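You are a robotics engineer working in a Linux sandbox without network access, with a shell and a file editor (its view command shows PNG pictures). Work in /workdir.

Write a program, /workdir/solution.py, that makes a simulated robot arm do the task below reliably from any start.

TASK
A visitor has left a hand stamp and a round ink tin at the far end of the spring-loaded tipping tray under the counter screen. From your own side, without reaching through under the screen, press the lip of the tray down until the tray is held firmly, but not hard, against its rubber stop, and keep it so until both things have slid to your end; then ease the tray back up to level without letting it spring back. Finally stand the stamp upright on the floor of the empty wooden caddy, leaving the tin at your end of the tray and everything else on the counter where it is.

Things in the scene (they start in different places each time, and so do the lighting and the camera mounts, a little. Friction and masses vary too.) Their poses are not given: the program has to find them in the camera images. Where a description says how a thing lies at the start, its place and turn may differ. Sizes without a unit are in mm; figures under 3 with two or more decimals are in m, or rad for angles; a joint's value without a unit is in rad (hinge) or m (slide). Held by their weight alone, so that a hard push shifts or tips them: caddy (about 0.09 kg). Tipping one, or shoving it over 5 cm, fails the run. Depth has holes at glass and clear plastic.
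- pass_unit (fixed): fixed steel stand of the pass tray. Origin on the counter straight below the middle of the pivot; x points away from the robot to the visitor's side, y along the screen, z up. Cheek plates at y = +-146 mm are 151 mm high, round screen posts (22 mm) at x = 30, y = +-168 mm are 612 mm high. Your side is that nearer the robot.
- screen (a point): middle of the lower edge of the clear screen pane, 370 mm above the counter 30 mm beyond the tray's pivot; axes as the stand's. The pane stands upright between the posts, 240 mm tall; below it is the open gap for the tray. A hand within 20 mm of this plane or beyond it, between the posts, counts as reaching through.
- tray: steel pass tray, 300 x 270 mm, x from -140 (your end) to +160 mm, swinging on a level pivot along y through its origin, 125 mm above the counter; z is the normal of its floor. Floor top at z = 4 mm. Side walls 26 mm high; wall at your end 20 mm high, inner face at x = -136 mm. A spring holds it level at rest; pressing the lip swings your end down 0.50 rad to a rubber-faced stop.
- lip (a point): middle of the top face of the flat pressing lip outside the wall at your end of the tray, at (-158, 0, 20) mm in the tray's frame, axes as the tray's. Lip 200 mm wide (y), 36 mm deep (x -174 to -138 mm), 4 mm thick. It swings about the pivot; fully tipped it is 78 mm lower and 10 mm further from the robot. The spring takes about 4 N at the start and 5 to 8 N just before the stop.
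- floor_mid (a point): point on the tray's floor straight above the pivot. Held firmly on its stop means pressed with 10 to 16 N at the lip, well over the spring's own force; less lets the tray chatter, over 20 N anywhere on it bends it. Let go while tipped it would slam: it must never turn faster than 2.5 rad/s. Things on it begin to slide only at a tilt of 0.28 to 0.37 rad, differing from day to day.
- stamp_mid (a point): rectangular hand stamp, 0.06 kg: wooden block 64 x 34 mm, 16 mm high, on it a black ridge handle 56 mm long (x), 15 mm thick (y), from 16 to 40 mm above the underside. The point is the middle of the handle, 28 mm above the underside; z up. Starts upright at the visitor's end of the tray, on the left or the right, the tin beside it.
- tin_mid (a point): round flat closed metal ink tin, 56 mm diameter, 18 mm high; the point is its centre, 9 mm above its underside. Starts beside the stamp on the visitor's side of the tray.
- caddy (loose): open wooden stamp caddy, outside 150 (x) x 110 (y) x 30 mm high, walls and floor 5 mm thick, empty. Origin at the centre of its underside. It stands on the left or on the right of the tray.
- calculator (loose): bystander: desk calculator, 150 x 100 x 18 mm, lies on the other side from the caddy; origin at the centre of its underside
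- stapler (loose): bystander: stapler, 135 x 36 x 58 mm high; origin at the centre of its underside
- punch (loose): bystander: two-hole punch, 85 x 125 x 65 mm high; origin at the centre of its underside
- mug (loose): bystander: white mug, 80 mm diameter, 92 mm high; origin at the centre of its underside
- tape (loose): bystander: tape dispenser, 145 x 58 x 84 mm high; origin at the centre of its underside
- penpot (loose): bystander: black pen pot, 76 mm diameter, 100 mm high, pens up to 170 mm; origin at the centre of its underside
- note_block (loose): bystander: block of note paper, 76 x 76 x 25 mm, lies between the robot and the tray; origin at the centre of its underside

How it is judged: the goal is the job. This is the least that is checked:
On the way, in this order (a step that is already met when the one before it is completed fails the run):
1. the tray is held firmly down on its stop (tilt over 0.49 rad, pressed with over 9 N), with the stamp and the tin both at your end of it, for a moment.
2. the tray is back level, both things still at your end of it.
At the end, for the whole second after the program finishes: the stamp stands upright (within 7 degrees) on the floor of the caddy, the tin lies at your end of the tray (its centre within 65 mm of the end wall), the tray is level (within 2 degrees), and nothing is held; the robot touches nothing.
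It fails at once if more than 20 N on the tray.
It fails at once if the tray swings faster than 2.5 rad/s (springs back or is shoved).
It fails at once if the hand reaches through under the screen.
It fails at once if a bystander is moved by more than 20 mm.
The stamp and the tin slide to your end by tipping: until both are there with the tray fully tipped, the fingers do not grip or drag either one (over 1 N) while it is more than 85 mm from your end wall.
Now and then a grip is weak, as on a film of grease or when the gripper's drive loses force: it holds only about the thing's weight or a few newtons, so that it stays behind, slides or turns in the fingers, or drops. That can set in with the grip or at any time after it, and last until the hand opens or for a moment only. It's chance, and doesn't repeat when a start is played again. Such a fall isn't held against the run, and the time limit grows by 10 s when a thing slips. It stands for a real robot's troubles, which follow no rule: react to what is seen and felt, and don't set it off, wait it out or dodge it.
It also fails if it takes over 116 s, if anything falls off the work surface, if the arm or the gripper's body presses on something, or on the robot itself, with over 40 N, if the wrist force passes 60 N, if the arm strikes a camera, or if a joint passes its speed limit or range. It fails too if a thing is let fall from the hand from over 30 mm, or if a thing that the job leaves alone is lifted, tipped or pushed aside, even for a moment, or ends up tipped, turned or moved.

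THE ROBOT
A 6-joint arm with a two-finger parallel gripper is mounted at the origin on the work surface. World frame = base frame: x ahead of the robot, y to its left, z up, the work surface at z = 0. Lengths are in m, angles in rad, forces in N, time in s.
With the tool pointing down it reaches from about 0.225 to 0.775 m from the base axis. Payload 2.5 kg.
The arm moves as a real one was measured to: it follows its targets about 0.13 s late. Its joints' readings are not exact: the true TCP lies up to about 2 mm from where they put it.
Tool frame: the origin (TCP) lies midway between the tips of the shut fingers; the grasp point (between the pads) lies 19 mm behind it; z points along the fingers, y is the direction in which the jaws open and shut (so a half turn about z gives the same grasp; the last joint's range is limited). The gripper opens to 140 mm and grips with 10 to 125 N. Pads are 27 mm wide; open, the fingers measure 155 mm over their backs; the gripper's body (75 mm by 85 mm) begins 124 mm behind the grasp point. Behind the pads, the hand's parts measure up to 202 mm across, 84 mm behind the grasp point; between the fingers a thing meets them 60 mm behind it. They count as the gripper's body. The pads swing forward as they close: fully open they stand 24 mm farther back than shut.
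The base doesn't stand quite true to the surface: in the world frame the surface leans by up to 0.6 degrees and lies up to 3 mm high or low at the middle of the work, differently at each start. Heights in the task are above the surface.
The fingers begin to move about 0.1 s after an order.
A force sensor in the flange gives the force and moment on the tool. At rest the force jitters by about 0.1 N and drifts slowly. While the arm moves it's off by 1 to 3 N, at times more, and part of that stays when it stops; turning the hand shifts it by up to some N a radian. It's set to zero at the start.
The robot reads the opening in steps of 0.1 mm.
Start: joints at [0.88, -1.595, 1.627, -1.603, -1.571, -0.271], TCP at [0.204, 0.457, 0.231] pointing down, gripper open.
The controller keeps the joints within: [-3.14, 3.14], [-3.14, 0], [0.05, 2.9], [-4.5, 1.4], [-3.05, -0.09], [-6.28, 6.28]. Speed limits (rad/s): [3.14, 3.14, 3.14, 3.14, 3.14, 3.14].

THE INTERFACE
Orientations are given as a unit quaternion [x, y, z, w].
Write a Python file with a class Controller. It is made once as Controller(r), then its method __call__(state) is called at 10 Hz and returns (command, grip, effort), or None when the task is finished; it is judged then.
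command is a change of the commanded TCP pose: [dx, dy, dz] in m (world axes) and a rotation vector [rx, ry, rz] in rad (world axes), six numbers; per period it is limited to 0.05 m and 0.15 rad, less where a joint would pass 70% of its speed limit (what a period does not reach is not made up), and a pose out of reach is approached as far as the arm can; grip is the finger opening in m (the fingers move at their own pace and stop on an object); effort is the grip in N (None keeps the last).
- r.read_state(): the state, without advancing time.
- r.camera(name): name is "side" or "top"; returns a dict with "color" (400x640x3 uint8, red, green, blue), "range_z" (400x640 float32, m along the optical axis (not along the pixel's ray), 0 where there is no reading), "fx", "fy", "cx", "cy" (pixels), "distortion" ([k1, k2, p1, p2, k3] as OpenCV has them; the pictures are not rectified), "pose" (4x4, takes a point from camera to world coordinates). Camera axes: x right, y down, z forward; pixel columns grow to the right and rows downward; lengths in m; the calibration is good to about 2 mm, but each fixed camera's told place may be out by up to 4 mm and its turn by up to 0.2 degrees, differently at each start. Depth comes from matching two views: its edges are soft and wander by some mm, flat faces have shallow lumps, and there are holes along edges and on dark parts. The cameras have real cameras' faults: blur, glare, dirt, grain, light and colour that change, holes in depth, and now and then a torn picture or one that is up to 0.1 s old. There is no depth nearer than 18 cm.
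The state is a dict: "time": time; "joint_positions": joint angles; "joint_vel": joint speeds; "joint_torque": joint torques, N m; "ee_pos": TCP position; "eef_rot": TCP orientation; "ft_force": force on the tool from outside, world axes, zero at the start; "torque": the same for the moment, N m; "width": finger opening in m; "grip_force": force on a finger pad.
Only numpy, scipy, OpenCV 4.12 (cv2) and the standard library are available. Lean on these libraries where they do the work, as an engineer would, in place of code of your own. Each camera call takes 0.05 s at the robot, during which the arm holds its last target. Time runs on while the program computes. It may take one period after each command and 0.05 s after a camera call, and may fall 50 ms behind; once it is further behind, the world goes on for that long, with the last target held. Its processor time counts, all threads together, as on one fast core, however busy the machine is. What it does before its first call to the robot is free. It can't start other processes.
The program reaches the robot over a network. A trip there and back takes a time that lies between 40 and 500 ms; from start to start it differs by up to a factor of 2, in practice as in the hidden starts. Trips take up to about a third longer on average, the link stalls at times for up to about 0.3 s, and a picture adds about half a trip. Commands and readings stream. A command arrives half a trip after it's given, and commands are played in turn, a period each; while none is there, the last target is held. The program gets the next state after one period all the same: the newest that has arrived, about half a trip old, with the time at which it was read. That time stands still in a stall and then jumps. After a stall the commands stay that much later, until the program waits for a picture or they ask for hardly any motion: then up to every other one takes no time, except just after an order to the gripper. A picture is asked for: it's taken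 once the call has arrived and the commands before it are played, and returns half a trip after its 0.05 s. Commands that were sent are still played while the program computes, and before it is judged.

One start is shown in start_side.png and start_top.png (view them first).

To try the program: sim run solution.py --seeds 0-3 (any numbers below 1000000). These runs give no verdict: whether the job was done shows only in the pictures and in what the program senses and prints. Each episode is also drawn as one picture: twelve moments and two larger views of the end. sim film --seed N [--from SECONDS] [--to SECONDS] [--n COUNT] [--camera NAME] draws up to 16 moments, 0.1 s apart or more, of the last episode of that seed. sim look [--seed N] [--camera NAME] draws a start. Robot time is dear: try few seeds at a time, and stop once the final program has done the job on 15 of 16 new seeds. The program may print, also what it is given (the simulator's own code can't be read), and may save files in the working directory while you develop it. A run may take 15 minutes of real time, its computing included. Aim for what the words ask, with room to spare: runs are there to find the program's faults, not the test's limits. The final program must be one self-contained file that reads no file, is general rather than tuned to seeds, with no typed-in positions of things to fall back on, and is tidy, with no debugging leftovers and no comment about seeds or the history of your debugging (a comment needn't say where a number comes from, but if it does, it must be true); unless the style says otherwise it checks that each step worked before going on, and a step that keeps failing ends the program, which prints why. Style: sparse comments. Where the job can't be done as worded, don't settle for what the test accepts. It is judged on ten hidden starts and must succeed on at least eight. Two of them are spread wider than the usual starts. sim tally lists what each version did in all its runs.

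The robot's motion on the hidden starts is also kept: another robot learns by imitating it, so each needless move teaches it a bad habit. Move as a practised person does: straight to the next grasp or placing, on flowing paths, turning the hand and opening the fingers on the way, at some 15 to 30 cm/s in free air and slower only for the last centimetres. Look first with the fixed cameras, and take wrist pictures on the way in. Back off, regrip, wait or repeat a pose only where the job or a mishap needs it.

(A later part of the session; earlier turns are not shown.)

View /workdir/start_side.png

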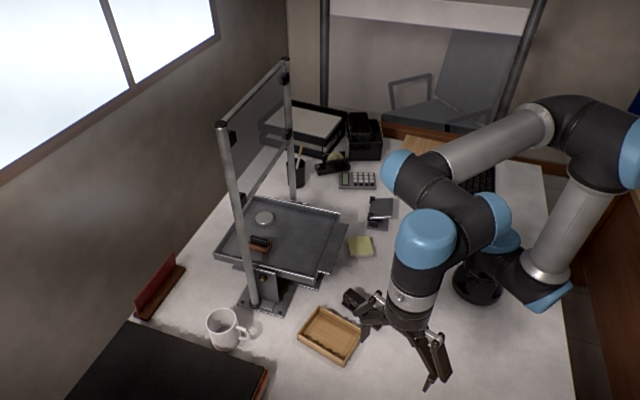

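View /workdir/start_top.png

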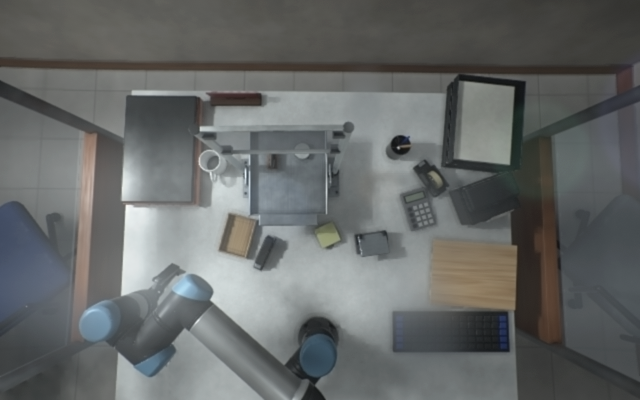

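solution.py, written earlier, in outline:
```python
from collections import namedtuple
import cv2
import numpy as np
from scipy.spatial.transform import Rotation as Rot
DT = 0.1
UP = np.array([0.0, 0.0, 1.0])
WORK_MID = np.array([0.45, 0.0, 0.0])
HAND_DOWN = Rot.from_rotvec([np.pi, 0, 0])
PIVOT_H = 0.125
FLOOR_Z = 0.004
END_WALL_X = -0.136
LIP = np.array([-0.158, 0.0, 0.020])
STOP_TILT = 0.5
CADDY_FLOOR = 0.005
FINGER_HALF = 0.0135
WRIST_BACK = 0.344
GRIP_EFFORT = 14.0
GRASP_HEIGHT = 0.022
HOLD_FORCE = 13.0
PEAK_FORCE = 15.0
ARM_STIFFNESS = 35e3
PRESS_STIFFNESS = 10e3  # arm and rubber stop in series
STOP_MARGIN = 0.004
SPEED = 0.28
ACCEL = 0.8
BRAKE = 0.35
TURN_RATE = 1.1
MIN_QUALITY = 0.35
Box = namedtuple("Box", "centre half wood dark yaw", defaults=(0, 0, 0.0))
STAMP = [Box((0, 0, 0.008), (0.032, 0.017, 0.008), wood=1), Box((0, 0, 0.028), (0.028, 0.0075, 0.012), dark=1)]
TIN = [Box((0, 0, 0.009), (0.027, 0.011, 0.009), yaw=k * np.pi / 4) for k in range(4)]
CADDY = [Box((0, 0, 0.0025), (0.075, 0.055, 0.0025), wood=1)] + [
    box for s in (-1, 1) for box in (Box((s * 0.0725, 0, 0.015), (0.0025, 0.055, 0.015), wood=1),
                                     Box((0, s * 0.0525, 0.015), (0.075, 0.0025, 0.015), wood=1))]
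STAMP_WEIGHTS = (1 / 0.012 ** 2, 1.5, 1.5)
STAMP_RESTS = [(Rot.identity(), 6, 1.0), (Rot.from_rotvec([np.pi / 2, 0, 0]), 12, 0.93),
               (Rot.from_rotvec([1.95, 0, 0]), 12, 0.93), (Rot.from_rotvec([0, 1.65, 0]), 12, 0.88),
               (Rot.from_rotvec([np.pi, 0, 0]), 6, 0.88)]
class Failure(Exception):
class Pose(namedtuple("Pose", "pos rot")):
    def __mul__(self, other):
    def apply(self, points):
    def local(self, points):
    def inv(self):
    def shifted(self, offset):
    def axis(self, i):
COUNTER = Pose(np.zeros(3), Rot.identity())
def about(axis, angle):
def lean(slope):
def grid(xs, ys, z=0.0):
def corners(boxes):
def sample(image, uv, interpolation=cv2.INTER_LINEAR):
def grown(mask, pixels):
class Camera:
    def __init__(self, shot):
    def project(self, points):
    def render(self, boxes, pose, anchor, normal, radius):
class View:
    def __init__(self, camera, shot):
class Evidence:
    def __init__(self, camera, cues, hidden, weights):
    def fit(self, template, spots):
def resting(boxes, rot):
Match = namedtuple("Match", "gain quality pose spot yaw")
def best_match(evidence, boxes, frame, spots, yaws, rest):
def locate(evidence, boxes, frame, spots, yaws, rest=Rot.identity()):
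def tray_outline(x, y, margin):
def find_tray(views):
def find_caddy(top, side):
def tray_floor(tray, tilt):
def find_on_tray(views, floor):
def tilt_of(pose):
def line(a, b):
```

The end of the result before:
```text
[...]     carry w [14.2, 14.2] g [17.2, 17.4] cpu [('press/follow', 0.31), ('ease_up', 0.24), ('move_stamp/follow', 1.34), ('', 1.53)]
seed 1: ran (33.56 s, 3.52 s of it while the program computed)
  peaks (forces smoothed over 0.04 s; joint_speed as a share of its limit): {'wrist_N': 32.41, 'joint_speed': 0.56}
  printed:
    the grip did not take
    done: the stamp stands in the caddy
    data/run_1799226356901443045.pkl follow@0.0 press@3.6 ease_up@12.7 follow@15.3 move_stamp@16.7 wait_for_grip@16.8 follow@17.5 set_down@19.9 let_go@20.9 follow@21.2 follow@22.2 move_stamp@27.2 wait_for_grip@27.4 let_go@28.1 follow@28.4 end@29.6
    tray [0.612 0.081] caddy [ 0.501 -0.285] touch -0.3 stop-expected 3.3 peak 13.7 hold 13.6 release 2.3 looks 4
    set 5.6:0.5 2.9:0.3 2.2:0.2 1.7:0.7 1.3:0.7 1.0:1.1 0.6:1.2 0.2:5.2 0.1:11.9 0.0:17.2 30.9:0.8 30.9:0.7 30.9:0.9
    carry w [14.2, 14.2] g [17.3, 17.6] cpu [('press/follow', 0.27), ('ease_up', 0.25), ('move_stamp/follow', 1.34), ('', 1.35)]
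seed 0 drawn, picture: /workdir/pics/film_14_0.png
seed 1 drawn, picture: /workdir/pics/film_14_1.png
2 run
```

View /workdir/pics/film_14_0.png

```bash
cd /workdir; cat > lg.py <<'E'
import pickle,sys,numpy as np
np.set_printoptions(precision=1,suppress=True,linewidth=200)
d=pickle.load(open(sys.argv[1],'rb'))
for l in d['log']:
    s=l['st']
    if float(sys.argv[2])<=s['time']<=float(sys.argv[3]): print('%.2f'%s['time'],l['ph'][-12:],l['hand']*1e3,l['meas']*1e3,'p%.2f s%.2f lf%.1f'%(l['pushed']*1e3,l['stroke']*1e3,l['lf']),s['ft_force'],'op%.0f w%.1f g%.1f'%(l['op']*1e3,s['width']*1e3,s['grip_force']))
E
python3 lg.py data/run_1799226353703424047.pkl 2.5 22 | sed 's/  */ /g'
cat > sh.py <<'E'
import pickle,sys,numpy as np,cv2
from solution import *
np.set_printoptions(precision=3,suppress=True,linewidth=200)
rows=[]
for fn in sys.argv[1:]:
    d=pickle.load(open(fn,'rb')); sc=Scene(d['shots'][0][1])
    for t,sh in d['shots'][2:3]:
        ims=[]
        for v,c,f in zip(sc.views(sh),sh,sc.first):
            uv=v.camera.project(sc.caddy.pos).astype(int); a,b=min(uv[1]-40,320),uv[0]-40; sl=np.s_[a:a+80,b:b+80]
            ims.append(c['color'][sl][...,::-1]); h=(v.height-f.height)[sl]
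            ims.append(cv2.applyColorMap(np.uint8(np.clip(np.nan_to_num(h)/.05+.1,0,1)*255),cv2.COLORMAP_TURBO))
        rows.append(cv2.resize(np.hstack(ims),None,fx=5,fy=5,interpolation=cv2.INTER_CUBIC))
cv2.imwrite('pics/t.png',np.vstack(rows))
E
python3 sh.py data/run*
```

View /workdir/pics/t.png

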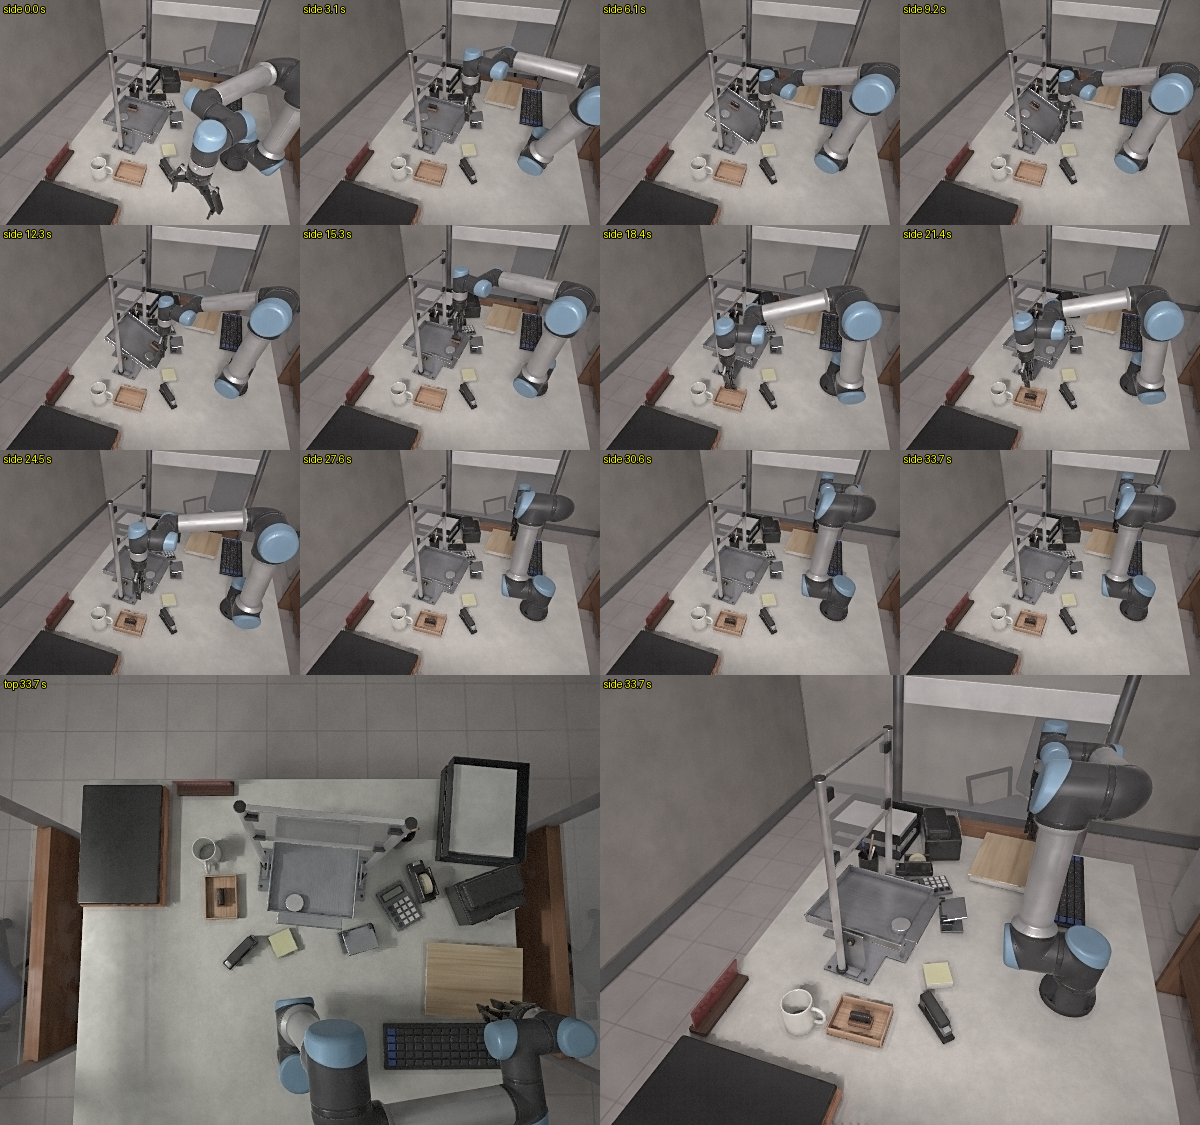

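```text
2.57 press/follow [386. 47.9 218.7] [339.1 155.1 227.4] p-6.00 s-40.14 lf1.5 [ 3.3 -2.2 0.7] op0 w0.0 g0.0
2.67 press/follow [396.9 23.4 213.6] [350.8 128.7 226.4] p-6.00 s-42.74 lf0.5 [ 3.7 -1.6 -0.6] op0 w0.0 g0.0
2.77 press/follow [406.4 2.1 206.9] [360.7 106.4 225.1] p-6.00 s-44.94 lf-0.1 [ 4.9 -0.4 -1.5] op0 w0.0 g0.0
2.87 press/follow [414. -15.1 197.9] [371.8 81.5 222.9] p-6.00 s-47.21 lf1.7 [ 3.7 -4. 0.5] op0 w0.0 g0.0
2.95 press/follow [418.9 -26. 186.3] [381.1 60.6 220.3] p-6.00 s-48.83 lf2.4 [ 4.5 -3.2 1. ] op0 w0.0 g0.0
3.08 press/follow [420.2 -29. 173.8] [394.6 30.1 214.6] p-6.00 s-50.21 lf2.3 [ 4.2 -2.7 1. ] op0 w0.0 g0.0
3.17 press/follow [420.2 -29. 162.8] [404.2 8.3 208.2] p-6.00 s-49.58 lf0.7 [ 3.7 -4.6 -0.6] op0 w0.0 g0.0
3.27 press/follow [420.2 -29. 155.2] [411.5 -8.4 200.4] p-6.00 s-46.76 lf2.6 [ 4.7 -4.9 1.1] op0 w0.0 g0.0
3.38 press/follow [420.2 -29. 151. ] [417.3 -21.8 188.8] p-6.00 s-39.78 lf0.9 [ 3.9 -5.9 -0.3] op0 w0.0 g0.0
3.48 press [419.9 -28.9 149. ] [419.5 -27.2 176.8] p-4.00 s-30.21 lf0.6 [ 4.2 -4.5 -0.3] op0 w0.0 g0.0
3.58 press [419.6 -28.9 147. ] [420.1 -28.6 165.9] p-2.00 s-20.28 lf-0.1 [ 4.1 -4.8 -0.7] op0 w0.0 g0.0
3.67 press [419.4 -28.9 145. ] [420.1 -28.9 157.7] p0.00 s-12.50 lf-0.2 [ 3.5 -4.3 -0.5] op0 w0.0 g0.0
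3.77 press [419.1 -28.8 143. ] [420.1 -28.9 152.5] p2.00 s-7.49 lf0.1 [ 4.2 -4.7 -0.2] op0 w0.0 g0.0
3.87 press [418.9 -28.8 141. ] [420. -28.9 149.9] p4.00 s-4.92 lf-0.1 [ 4.2 -4.6 -0.2] op0 w0.0 g0.0
3.98 press [418.5 -28.8 136.5] [419.7 -28.9 147.5] p8.52 s-2.54 lf3.6 [ 3.2 -4.2 3.5] op0 w0.0 g1.5
4.06 press [418.2 -28.7 129.4] [419.5 -28.9 146. ] p15.52 s-1.00 lf4.4 [ 2.7 -3.5 4.4] op0 w0.0 g1.9
4.15 press [418.1 -28.7 122.4] [419.3 -28.9 144.2] p22.52 s0.80 lf4.0 [ 2.8 -3.6 4. ] op0 w0.0 g2.0
4.28 press [418.4 -28.8 115.3] [419.1 -28.9 141.4] p29.52 s3.57 lf4.7 [ 3.2 -3.8 4.8] op0 w0.0 g2.1
4.38 press [419. -28.8 108.3] [418.8 -28.8 137.3] p36.52 s7.67 lf4.5 [ 1.8 -3.1 4.6] op0 w-0.0 g2.2
4.47 press [419.9 -28.9 101.3] [418.5 -28.8 131.1] p43.52 s13.78 lf3.8 [ 3.3 -2.9 4.2] op0 w-0.0 g2.3
4.58 press [421.1 -29. 94.3] [418.4 -28.8 124.3] p50.52 s20.62 lf4.8 [ 3.2 -3.4 4.2] op0 w-0.0 g2.3
4.67 press [422.6 -29.2 87.4] [418.7 -28.8 117.3] p57.52 s27.56 lf5.2 [ 3.2 -3.7 4.6] op0 w-0.0 g2.4
4.77 press [423.9 -29.3 82.3] [419.2 -28.8 110.9] p62.78 s33.95 lf5.7 [ 2.9 -4.3 5.1] op0 w-0.0 g2.5
4.88 press [424.8 -29.4 79.2] [420.1 -28.9 103.3] p65.94 s41.53 lf5.7 [ 3.6 -3.9 5.2] op0 w-0.0 g2.7
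4.95 press [425.3 -29.5 77.4] [420.9 -29. 98.1] p67.84 s46.77 lf5.8 [ 4. -3. 5.4] op0 w-0.0 g2.7
5.07 press [425.7 -29.5 76.3] [422.5 -29.2 90.2] p68.97 s54.80 lf5.3 [ 4.3 -4. 5.1] op0 w-0.0 g2.8
5.17 press [425.9 -29.5 75.7] [424. -29.3 84.4] p69.66 s60.78 lf6.2 [ 3.8 -4.6 6. ] op0 w-0.0 g2.9
5.28 press [426. -29.5 75.3] [425. -29.4 80.8] p70.07 s64.53 lf6.2 [ 4.6 -4. 6.4] op0 w-0.0 g2.9
5.37 press [426.1 -29.5 75. ] [425.6 -29.5 78.7] p70.31 s66.67 lf6.4 [ 4.8 -3.3 6.7] op0 w-0.0 g2.9
5.47 press [426.1 -29.5 75. ] [426. -29.6 77.3] p70.31 s68.15 lf6.6 [ 4.4 -3.5 6.8] op0 w-0.0 g3.0
5.58 press [426.1 -29.5 75. ] [426.3 -29.6 76.4] p70.31 s69.09 lf6.2 [ 4.6 -3.5 6.5] op0 w-0.0 g3.0
5.67 press [426.2 -29.6 74.7] [426.5 -29.6 75.9] p70.64 s69.61 lf6.5 [ 4.8 -3.5 7. ] op0 w-0.0 g3.0
5.77 press [426.3 -29.6 74.4] [426.6 -29.6 75.7] p70.94 s69.88 lf6.2 [ 4.6 -3.6 6.5] op0 w-0.0 g3.0
5.88 press [426.3 -29.6 74.4] [426.6 -29.6 75.6] p71.01 s69.98 lf6.6 [ 4.4 -3.7 6.9] op0 w-0.0 g3.0
5.96 press [426.3 -29.6 74.3] [426.6 -29.6 75.5] p71.07 s70.02 lf6.3 [ 4.3 -3.2 6.5] op0 w-0.0 g3.0
6.04 press [426.4 -29.6 74.2] [426.7 -29.6 75.4] p71.22 s70.19 lf6.5 [ 4.6 -3.5 6.8] op0 w-0.0 g3.0
6.17 press [426.5 -29.6 73.9] [426.8 -29.6 75.1] p71.53 s70.52 lf6.8 [ 4.1 -3.2 6.9] op0 w-0.0 g3.0
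6.27 press [426.6 -29.6 73.7] [426.8 -29.6 74.9] p71.72 s70.67 lf6.3 [ 4.5 -3.7 6.6] op0 w-0.0 g3.0
6.38 press [426.6 -29.6 73.6] [426.9 -29.6 74.8] p71.83 s70.75 lf5.9 [ 4.8 -3.1 6.3] op0 w-0.0 g3.0
6.47 press [426.6 -29.6 73.5] [426.9 -29.6 74.7] p71.92 s70.91 lf6.9 [ 4.3 -2.8 7.1] op0 w-0.0 g3.0
6.58 press [426.7 -29.6 73.2] [427. -29.7 74.4] p72.20 s71.15 lf6.4 [ 4.3 -3.4 6.6] op0 w-0.0 g3.0
6.67 press [426.8 -29.6 73.1] [427.1 -29.7 74.3] p72.37 s71.35 lf6.8 [ 4.4 -3.2 7. ] op0 w-0.0 g3.0
6.78 press [426.8 -29.6 72.9] [427.1 -29.7 74.1] p72.52 s71.49 lf6.6 [ 4.4 -3.4 6.8] op0 w-0.0 g3.0
6.86 press [426.8 -29.6 72.8] [427.1 -29.7 74. ] p72.60 s71.58 lf6.7 [ 4. -3.2 6.8] op0 w-0.0 g3.0
6.97 press [426.9 -29.6 72.6] [427.2 -29.7 73.8] p72.85 s71.82 lf6.7 [ 4.3 -3. 6.9] op0 w-0.0 g3.0
7.05 press [427. -29.6 72.5] [427.3 -29.7 73.7] p73.00 s71.98 lf6.7 [ 4.4 -3.4 6.9] op0 w-0.0 g3.0
7.17 press [427. -29.6 72.3] [427.3 -29.7 73.5] p73.17 s72.16 lf6.8 [ 4.3 -3. 7.1] op0 w-0.0 g3.0
7.28 press [427.1 -29.6 72.1] [427.4 -29.7 73.4] p73.34 s72.29 lf6.3 [ 4.4 -3. 6.6] op0 w-0.0 g3.0
7.38 press [427.2 -29.7 72. ] [427.4 -29.7 73.2] p73.54 s72.49 lf6.3 [ 4.8 -3.1 6.7] op0 w-0.0 g3.0
7.47 press [427.2 -29.7 71.8] [427.5 -29.7 73. ] p73.71 s72.66 lf6.3 [ 4.5 -3.2 6.6] op0 w-0.0 g3.1
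7.58 press [427.3 -29.7 71.6] [427.5 -29.7 72.9] p73.87 s72.83 lf6.5 [ 4.6 -3. 6.8] op0 w-0.0 g3.1
7.67 press [427.3 -29.7 71.5] [427.6 -29.7 72.7] p74.04 s73.01 lf6.5 [ 4.5 -3.1 6.9] op0 w-0.0 g3.1
7.77 press [427.4 -29.7 71.3] [427.7 -29.7 72.5] p74.22 s73.17 lf6.3 [ 4.7 -3.1 6.8] op0 w-0.0 g3.1
7.87 press [427.4 -29.7 71.2] [427.7 -29.7 72.4] p74.39 s73.35 lf6.4 [ 4.7 -3.1 6.8] op0 w-0.0 g3.1
7.97 press [427.5 -29.7 71. ] [427.8 -29.7 72.2] p74.58 s73.53 lf6.4 [ 4.5 -3.2 6.7] op0 w-0.0 g3.1
8.05 press [427.5 -29.7 70.8] [427.8 -29.7 72.1] p74.72 s73.66 lf6.2 [ 4.8 -2.7 6.6] op0 w-0.0 g3.1
8.18 press [427.6 -29.7 70.7] [427.9 -29.7 71.9] p74.92 s73.88 lf6.5 [ 4.8 -2.9 7. ] op0 w-0.0 g3.1
8.28 press [427.7 -29.7 70.5] [428. -29.7 71.7] p75.10 s74.05 lf6.4 [ 4.8 -3. 6.9] op0 w-0.0 g3.1
8.35 press [427.7 -29.7 70.4] [428. -29.7 71.6] p75.18 s74.19 lf7.2 [ 4.3 -3.4 7.6] op0 w-0.0 g3.1
8.47 press [427.8 -29.7 70.2] [428.1 -29.8 71.4] p75.37 s74.37 lf7.0 [ 4.3 -3.2 7.3] op0 w-0.0 g3.1
8.57 press [427.9 -29.7 70. ] [428.1 -29.8 71.2] p75.60 s74.58 lf6.6 [ 4.5 -3.4 7. ] op0 w-0.0 g3.1
8.67 press [427.9 -29.7 69.9] [428.2 -29.8 71.1] p75.76 s74.74 lf6.7 [ 4.4 -3.5 7. ] op0 w-0.0 g3.1
8.76 press [427.9 -29.7 69.8] [428.2 -29.8 71. ] p75.87 s74.85 lf6.8 [ 4.6 -3. 7.3] op0 w-0.0 g3.1
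8.88 press [428. -29.7 69.5] [428.3 -29.8 70.8] p76.09 s75.05 lf6.5 [ 4.4 -3.5 6.8] op0 w-0.0 g3.1
8.96 press [428.1 -29.7 69.4] [428.4 -29.8 70.6] p76.23 s75.22 lf6.8 [ 4.6 -3.4 7.3] op0 w-0.0 g3.1
9.07 press [428.1 -29.8 69.2] [428.4 -29.8 70.4] p76.43 s75.41 lf6.8 [ 4.2 -3.6 7. ] op0 w-0.0 g3.1
9.18 press [428.2 -29.8 69.1] [428.5 -29.8 70.3] p76.55 s75.56 lf7.2 [ 4.1 -3.5 7.5] op0 w-0.0 g3.1
9.25 press [428.2 -29.8 69. ] [428.5 -29.8 70.1] p76.69 s75.70 lf7.2 [ 4.1 -3.4 7.5] op0 w-0.0 g3.1
9.36 press [428.3 -29.8 68.8] [428.6 -29.8 70. ] p76.90 s75.89 lf6.9 [ 4.2 -3.1 7.2] op0 w-0.0 g3.1
9.45 press [428.4 -29.8 68.6] [428.6 -29.8 69.8] p77.06 s76.05 lf6.9 [ 4.2 -3.4 7.2] op0 w-0.0 g3.1
9.57 press [428.4 -29.8 68.5] [428.7 -29.8 69.6] p77.25 s76.23 lf6.8 [ 4.3 -3.5 7.1] op0 w-0.0 g3.1
9.68 press [428.5 -29.8 68.3] [428.7 -29.8 69.5] p77.35 s76.36 lf7.1 [ 4. -3.9 7.3] op0 w-0.0 g3.1
9.78 press [428.5 -29.8 68.2] [428.8 -29.8 69.4] p77.51 s76.52 lf7.1 [ 4. -3.8 7.4] op0 w-0.0 g3.1
9.88 press [428.6 -29.8 68. ] [428.9 -29.8 69.2] p77.70 s76.69 lf6.9 [ 4.2 -3.5 7.3] op0 w-0.0 g3.1
9.96 press [428.6 -29.8 67.9] [428.9 -29.9 69.1] p77.84 s76.84 lf7.1 [ 4.3 -3.9 7.5] op0 w-0.0 g3.1
10.07 press [428.7 -29.8 67.8] [429. -29.9 68.9] p77.98 s77.01 lf7.4 [ 3.9 -3.8 7.6] op0 w-0.0 g3.1
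10.17 press [428.7 -29.8 67.6] [429. -29.9 68.8] p78.13 s77.15 lf7.3 [ 3.9 -3.5 7.5] op0 w-0.0 g3.1
10.25 press [428.8 -29.8 67.5] [429.1 -29.9 68.7] p78.26 s77.29 lf7.4 [ 3.9 -3.7 7.6] op0 w-0.0 g3.0
10.38 press [428.9 -29.8 67.3] [429.1 -29.9 68.5] p78.49 s77.49 lf7.0 [ 4.5 -3.8 7.5] op0 w-0.0 g3.0
10.47 press [428.9 -29.8 67.1] [429.2 -29.9 68.3] p78.64 s77.63 lf6.9 [ 4.4 -3.9 7.4] op0 w-0.0 g3.0
10.57 press [429. -29.8 67. ] [429.3 -29.9 68.2] p78.79 s77.78 lf7.0 [ 4.1 -3.7 7.3] op0 w-0.0 g3.0
10.68 press [429. -29.8 66.9] [429.3 -29.9 68. ] p78.93 s77.93 lf7.0 [ 4.3 -3.6 7.4] op0 w-0.0 g3.0
10.77 press [429.1 -29.9 66.7] [429.4 -29.9 67.9] p79.09 s78.09 lf7.1 [ 4.2 -3.5 7.5] op0 w-0.0 g2.9
10.85 press [429.2 -29.9 66.5] [429.2 -29.9 67.7] p79.29 s78.27 lf6.8 [ 3. -3.9 6.5] op0 w-0.0 g3.0
10.95 press [429.2 -29.9 66.4] [429.3 -29.9 67.5] p79.45 s78.44 lf6.8 [ 3.2 -3.8 6.7] op0 w-0.0 g3.0
11.07 press [429.3 -29.9 66.2] [429.3 -29.9 67.3] p79.66 s78.63 lf6.6 [ 3. -3.7 6.3] op0 w-0.0 g2.9
11.16 press [429.3 -29.9 66.1] [429.4 -29.9 67.2] p79.76 s78.75 lf6.9 [ 2.8 -3.8 6.5] op0 w-0.0 g2.9
11.28 press [429.4 -29.9 65.9] [429.5 -29.9 67. ] p79.99 s78.96 lf6.7 [ 2.6 -3.9 6.2] op0 w-0.0 g2.9
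11.37 press [429.5 -29.9 65.8] [429.5 -30. 66.9] p80.09 s79.12 lf7.5 [ 2.4 -3.8 7. ] op0 w-0.0 g3.2
11.47 press [429.5 -29.9 65.7] [429.6 -30. 66.7] p80.13 s79.26 lf8.9 [ 1.7 -3.6 8.2] op0 w-0.0 g4.1
11.56 press [429.5 -29.9 65.7] [429.6 -30. 66.6] p80.13 s79.37 lf10.4 [ 0.4 -3.8 9.3] op0 w-0.0 g4.8
11.68 press [429.4 -29.9 65.9] [429.6 -30. 66.5] p79.95 s79.53 lf12.4 [-0.3 -3.8 11.1] op0 w-0.0 g5.8
11.78 press [429.4 -29.9 65.9] [429.7 -30. 66.4] p79.97 s79.64 lf13.6 [-0.5 -3.2 12.4] op0 w-0.0 g6.5
11.87 ease_up [428.5 -29.8 68.2] [429.6 -30. 66.4] p77.47 s79.58 lf12.4 [-1.3 -3.4 12.9] op0 w-0.0 g6.8
12.90 ease_up [426.8 -29.6 73. ] [429.6 -30. 66.4] p72.45 s79.58 lf12.6 [-0.1 -3.1 11.4] op0 w-0.0 g5.9
13.02 ease_up [424.5 -29.4 80.2] [429.6 -30. 66.4] p64.95 s79.59 lf12.4 [ 0.2 -3.2 11.3] op0 w-0.0 g5.9
13.08 ease_up [422.6 -29.2 87.5] [429.5 -30. 66.6] p57.45 s79.37 lf9.0 [ 1.7 -3.6 8.4] op0 w-0.0 g4.3
13.20 ease_up [421. -29. 94.9] [428.6 -29.9 68.7] p49.95 s77.08 lf5.4 [ 3.3 -4.4 5.1] op0 w-0.0 g2.5
13.31 ease_up [419.7 -28.9 102.3] [426.9 -29.7 73.5] p42.45 s71.97 lf4.4 [ 3.2 -4.7 3.8] op0 w-0.0 g2.4
13.40 ease_up [418.8 -28.8 109.9] [425. -29.5 79.5] p34.95 s65.78 lf4.8 [ 2.4 -4.2 3.9] op0 w-0.0 g2.3
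13.51 ease_up [418.3 -28.8 117.4] [422.9 -29.3 87.2] p27.45 s57.83 lf4.7 [ 2.1 -3.6 3.7] op0 w-0.0 g2.2
13.62 ease_up [418.1 -28.7 124.9] [421.1 -29.1 95.1] p19.95 s49.74 lf3.7 [ 1.9 -4.1 2.6] op0 w-0.0 g2.1
13.71 ease_up [418.3 -28.8 132.5] [419.9 -29. 101.9] p12.45 s42.89 lf4.1 [ 1.7 -4.6 3. ] op0 w-0.0 g2.0
13.82 ease_up [418.7 -28.8 139.3] [418.9 -28.9 110. ] p5.71 s34.79 lf3.8 [ 1.3 -5. 2.8] op0 w-0.0 g1.9
13.92 ease_up [419.3 -28.9 144.7] [418.3 -28.9 117.5] p0.32 s27.31 lf3.5 [ 0.5 -5.1 2.4] op0 w-0.0 g1.8
14.00 ease_up [419.9 -28.9 149. ] [418.1 -28.8 123.8] p-3.99 s21.10 lf4.3 [ 1.2 -3.6 3.4] op0 w-0.0 g1.7
14.07 ease_up [420.5 -29. 152.5] [418.1 -28.8 129.4] p-7.49 s15.54 lf4.0 [ 1.3 -3.9 3.2] op0 w-0.0 g1.6
14.22 ease_up [421.1 -29. 155.9] [418.7 -28.8 139. ] p-10.99 s5.98 lf3.0 [ 1.7 -4.3 2.3] op0 w-0.0 g1.4
14.32 stamp/follow [421.1 -29.1 159.1] [419.2 -28.9 140.3] p-10.99 s4.65 lf3.1 [ 1.4 -3.9 2.5] op50 w-0.0 g1.3
14.42 stamp/follow [421.1 -29.1 172.7] [419.8 -29. 144.5] p-10.99 s0.43 lf0.5 [ 4.4 -4.2 -0.1] op50 w-0.0 g0.0
14.52 stamp/follow [422.6 -30.1 183.5] [420.4 -29. 148.1] p-10.99 s-3.23 lf0.5 [ 3.9 -4. -0.1] op50 w-0.0 g0.0
14.61 stamp/follow [429.5 -35.3 190.8] [420.8 -29. 151.8] p-10.99 s-6.86 lf-0.1 [ 4.2 -4.8 -0.6] op50 w-0.0 g0.0
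14.71 stamp/follow [443.4 -45.7 195.1] [421. -29. 158.4] p-10.99 s-13.36 lf-0.7 [ 3.8 -4.4 -1.2] op50 w20.3 g0.0
14.81 stamp/follow [461. -58.8 195.5] [421.3 -29.2 169.5] p-10.99 s-24.03 lf1.4 [ 4.4 -3.5 0.9] op50 w45.3 g0.0
14.92 stamp/follow [476. -70. 192.4] [423.5 -30.8 181.1] p-10.99 s-35.46 lf-0.5 [ 3.4 -4.8 -0.9] op50 w50.1 g0.0
15.02 stamp/follow [485. -76.7 185.6] [430.1 -35.6 189.1] p-10.99 s-45.28 lf-0.7 [ 2.4 -4.5 -0.8] op50 w50.1 g0.0
15.12 stamp/follow [488.1 -79. 175.7] [442.5 -44.8 193.9] p-10.99 s-55.49 lf0.7 [ 3.2 -3.3 0.6] op50 w50.1 g0.0
15.20 stamp/follow [488.2 -79. 164.8] [455.7 -54.6 195.1] p-10.99 s-64.03 lf0.9 [ 4.2 -4.9 0.4] op50 w50.1 g0.0
15.29 stamp/follow [488.2 -79. 157. ] [469.4 -65. 193.3] p-10.99 s-71.57 lf0.7 [ 4.6 -4. -0. ] op50 w50.1 g0.0
15.42 stamp/follow [488.2 -79. 152.3] [482.3 -74.7 185.9] p-10.99 s-73.50 lf1.6 [ 4.1 -5.3 1.3] op50 w50.1 g0.0
15.52 stamp/follow [488.2 -79. 150.7] [486.7 -78. 176.8] p-10.99 s-65.70 lf0.6 [ 3.6 -5.2 0.4] op50 w50.1 g0.0
15.61 move_stamp [488.2 -79. 150.7] [487.8 -78.8 167.6] p-10.99 s-53.67 lf0.8 [ 4.9 -4.5 0. ] op0 w50.1 g0.0
15.70 move_stamp [488.2 -79. 150.7] [488. -79. 160.] p-10.99 s-42.01 lf0.6 [ 4.3 -4. 0.1] op0 w50.1 g0.0
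15.80 ait_for_grip [488.2 -79. 150.7] [488.1 -79. 154.4] p-10.99 s-32.88 lf-0.2 [ 4. -3.9 -0.7] op0 w50.1 g0.0
15.92 ait_for_grip [488.2 -79. 150.7] [488.1 -79. 151.4] p-10.99 s-27.99 lf0.0 [ 3.9 -4. -0.5] op0 w50.1 g0.0
16.01 ait_for_grip [488.2 -79. 150.7] [488.1 -79. 150.9] p-10.99 s-27.03 lf0.6 [ 3.8 -3.7 0.1] op0 w29.8 g0.0
16.11 ait_for_grip [488.2 -79. 150.7] [488.2 -79.1 150.8] p-10.99 s-27.03 lf1.6 [ 3.4 -3.8 1.3] op0 w14.2 g17.4
16.20 stamp/follow [488.2 -79. 154.7] [488.2 -79.1 150.8] p-10.99 s-27.02 lf2.1 [ 3.5 -3.7 1.7] op0 w14.2 g17.4
16.32 stamp/follow [488.2 -79. 166.4] [488.2 -79.1 150.8] p-10.99 s-27.01 lf2.1 [ 3.2 -3.5 1.8] op0 w14.2 g17.4
16.40 stamp/follow [488.2 -78.7 176.9] [488.2 -79.1 150.8] p-10.99 s-27.02 lf2.0 [ 3.3 -3.7 1.7] op0 w14.2 g17.4
16.52 stamp/follow [489. -71.4 183.8] [488.1 -79. 151.3] p-10.99 s-27.81 lf-0.1 [ 3.8 -3.6 -0.6] op0 w14.2 g17.2
16.62 stamp/follow [490.7 -54.4 189.4] [488. -79. 155.4] p-10.99 s-34.56 lf-1.5 [ 3.7 -4.6 -2. ] op0 w14.2 g17.2
16.69 stamp/follow [493.3 -29.3 193.5] [488.1 -79. 162.2] p-10.99 s-45.60 lf-0.9 [ 2.9 -3.6 -1.1] op0 w14.2 g17.2
16.81 stamp/follow [496.1 -1.7 196.1] [488.4 -77.9 173.9] p-10.99 s-63.07 lf0.4 [ 4.1 -4.7 -0.1] op0 w14.2 g17.2
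16.92 stamp/follow [499. 25.9 197.5] [489.2 -70.6 182.2] p-10.99 s-74.29 lf-0.5 [ 4.1 -5.8 -1.2] op0 w14.2 g17.2
16.98 stamp/follow [501.8 53.5 198.3] [490. -62.7 185.8] p-10.99 s-78.87 lf-0.2 [ 3.2 -6. -0.3] op0 w14.2 g17.2
17.12 stamp/follow [504.7 81.2 198.7] [493.4 -32.4 192.5] p-10.99 s-87.06 lf1.4 [ 4.2 -4.2 1.1] op0 w14.2 g17.2
17.20 stamp/follow [507.6 108.8 198.5] [495.7 -10.5 195. ] p-10.99 s-90.01 lf-0.0 [ 4.5 -5.7 -0.9] op0 w14.2 g17.2
17.30 stamp/follow [510.4 136.4 196.3] [498.6 16.8 196.8] p-10.99 s-92.09 lf-1.0 [ 2.4 -4. -0.6] op0 w14.2 g17.2
17.42 stamp/follow [513.2 163.6 191.4] [501.9 49. 198.1] p-10.99 s-93.53 lf-2.0 [ 3.3 -4.1 -2.3] op0 w14.2 g17.2
17.51 stamp/follow [515.8 189. 183.4] [504.5 74.3 198.5] p-10.99 s-94.04 lf-1.4 [ 4.1 -3.9 -2.1] op0 w14.2 g17.2
17.62 stamp/follow [518.2 211.7 171.9] [507.5 103.2 198.3] p-10.99 s-93.81 lf-0.1 [ 4.6 -3.2 -0.8] op0 w14.2 g17.2
17.72 stamp/follow [520.1 230.6 157.1] [510.3 129.7 196.4] p-10.99 s-91.93 lf-1.2 [ 1.8 -3. -0.3] op0 w14.2 g17.2
17.82 stamp/follow [521.7 245.2 139.7] [513.1 156.6 192.1] p-10.99 s-87.15 lf0.5 [ 4.2 -4.5 0. ] op0 w14.2 g17.2
17.92 stamp/follow [522.8 256.3 119.2] [515.7 182.2 184.8] p-10.99 s-78.40 lf0.6 [ 4.5 -2.1 0.1] op0 w14.2 g17.2
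18.02 stamp/follow [523.5 263.3 97.5] [518. 205.4 174.1] p-10.99 s-64.20 lf-0.9 [ 2.6 -2.8 -0.8] op0 w14.2 g17.2
18.12 stamp/follow [523.9 266.7 77.8] [520. 225.1 160.2] p-10.99 s-43.16 lf-0.1 [ 4.2 -2.7 -0.6] op0 w14.2 g17.2
18.22 stamp/follow [524. 267.9 61.3] [521.6 240.9 143.4] p-10.99 s-14.41 lf0.3 [ 3. -5. -0.1] op0 w14.2 g17.2
18.32 stamp/follow [524. 268. 48.2] [522.8 252.8 123.8] p-10.99 s22.12 lf0.8 [ 3.9 -3. 0.2] op0 w14.2 g17.2
18.38 stamp/follow [524. 268. 38.6] [523.3 258. 111.6] p-10.99 s45.10 lf1.6 [ 4.8 -2. 1.2] op0 w14.2 g17.2
18.51 stamp/follow [524. 268. 32.5] [523.8 265. 84.5] p-10.99 s91.12 lf0.1 [ 3.4 -2.9 -1. ] op0 w14.2 g17.2
18.62 stamp/follow [524. 268. 29.7] [523.7 267.1 67.2] p-10.99 s115.17 lf0.3 [ 3. -2.4 -1.4] op0 w14.2 g17.2
18.70 amp/set_down [524. 268. 29.3] [524. 267.8 58.1] p-10.99 s126.40 lf-0.2 [ 4.5 -3.9 -0.4] op0 w14.2 g17.2
18.81 amp/set_down [524. 268. 28.9] [524. 268. 46.1] p-10.99 s139.23 lf0.0 [ 4.7 -2.1 -0.2] op0 w14.2 g17.2
18.92 amp/set_down [524. 268. 28.5] [523.9 268. 37. ] p-10.99 s147.75 lf-0.4 [ 4.6 -3.3 -0.8] op0 w14.2 g17.2
19.02 amp/set_down [524. 268. 28.1] [523.9 268. 32.1] p-10.99 s152.08 lf-0.1 [ 3.9 -4.1 -1.1] op0 w14.2 g17.2
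19.11 amp/set_down [524. 268. 27.7] [523.9 268. 30. ] p-10.99 s153.77 lf0.3 [ 4.1 -3.7 -0.3] op0 w14.2 g17.2
19.22 amp/set_down [524. 268. 27.3] [523.9 268. 29.2] p-10.99 s154.49 lf0.4 [ 4. -2.9 -0.2] op0 w14.2 g17.2
19.32 amp/set_down [524. 268. 26.9] [524. 268. 28.8] p-10.99 s154.88 lf0.3 [ 3.9 -3.3 -0.7] op0 w14.2 g17.2
19.41 amp/set_down [524. 268. 26.5] [524. 268. 28.4] p-10.99 s155.19 lf0.5 [ 3.7 -3.3 -0.5] op0 w14.2 g17.2
19.52 amp/set_down [524. 268. 26.1] [524. 268. 28.] p-10.99 s155.55 lf0.5 [ 4. -3.3 -0.1] op0 w14.2 g17.2
19.59 amp/set_down [524. 268. 25.7] [524. 268. 27.7] p-10.99 s155.79 lf0.2 [ 4.1 -3. -0.5] op0 w14.2 g17.2
19.70 amp/set_down [524. 268. 25.3] [524. 268. 27.2] p-10.99 s156.13 lf0.0 [ 4.2 -3.2 -0.6] op0 w14.2 g17.2
19.82 stamp/let_go [524. 268. 25.3] [524. 268. 26.9] p-10.99 s156.37 lf7.1 [ 0.7 -4.6 7.1] op37 w14.2 g17.9
19.91 stamp/let_go [524. 268. 25.3] [524. 268. 26.9] p-10.99 s156.45 lf12.1 [-2. -5.4 12.5] op37 w14.2 g18.4
20.02 stamp/let_go [524. 268. 25.3] [524. 268. 26.8] p-10.99 s156.53 lf18.3 [-5.1 -6.3 19.1] op37 w14.2 g19.0
20.08 /rise/follow [524. 268. 29.] [524.1 268. 26.8] p-10.99 s156.57 lf22.4 [-7.3 -7. 23.3] op37 w14.2 g19.4
20.18 /rise/follow [524. 268. 39.8] [524.1 268. 26.7] p-10.99 s156.62 lf5.5 [ 1.1 -5. 4.9] op37 w15.0 g3.4
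20.31 /rise/follow [524. 268. 57.9] [524. 268. 25.4] p-10.99 s157.57 lf0.7 [ 3.8 -3.1 -0.1] op37 w37.0 g0.0
20.41 /rise/follow [524. 268. 78.4] [524. 268. 25.4] p-10.99 s157.63 lf0.7 [ 3.7 -3.1 -0.1] op37 w37.0 g0.0
20.52 /rise/follow [524. 268. 95.8] [523.9 268. 27.1] p-10.99 s156.16 lf0.3 [ 3.7 -3.7 -0.8] op37 w37.0 g0.0
20.61 /rise/follow [524. 268. 110.] [523.8 267.9 32.9] p-10.99 s151.31 lf-1.0 [ 4.7 -3.2 -1.7] op37 w37.0 g0.0
20.72 /rise/follow [524. 268. 121.1] [523.9 267.9 47. ] p-10.99 s138.29 lf-0.6 [ 3.8 -3.9 -2.1] op37 w37.0 g0.0
20.79 /rise/follow [524. 268. 129.] [524.1 268. 60.4] p-10.99 s123.75 lf0.3 [ 3.6 -4.3 -0.7] op37 w37.0 g0.0
20.92 /rise/follow [524. 268. 133.7] [524.3 268.1 83.9] p-10.99 s92.18 lf0.0 [ 3. -4. -1.3] op37 w37.0 g0.0
20.98 /rise/follow [524. 268. 135.3] [524.3 268.1 93.7] p-10.99 s76.58 lf-0.4 [ 4.8 -4.2 -0.6] op37 w37.0 g0.0
21.09 stamp/follow [524. 268. 139.2] [524. 268. 135.3] p-10.99 s0.52 lf-0.3 [ 4.9 -3.7 -0.2] op50 w37.0 g0.0
```

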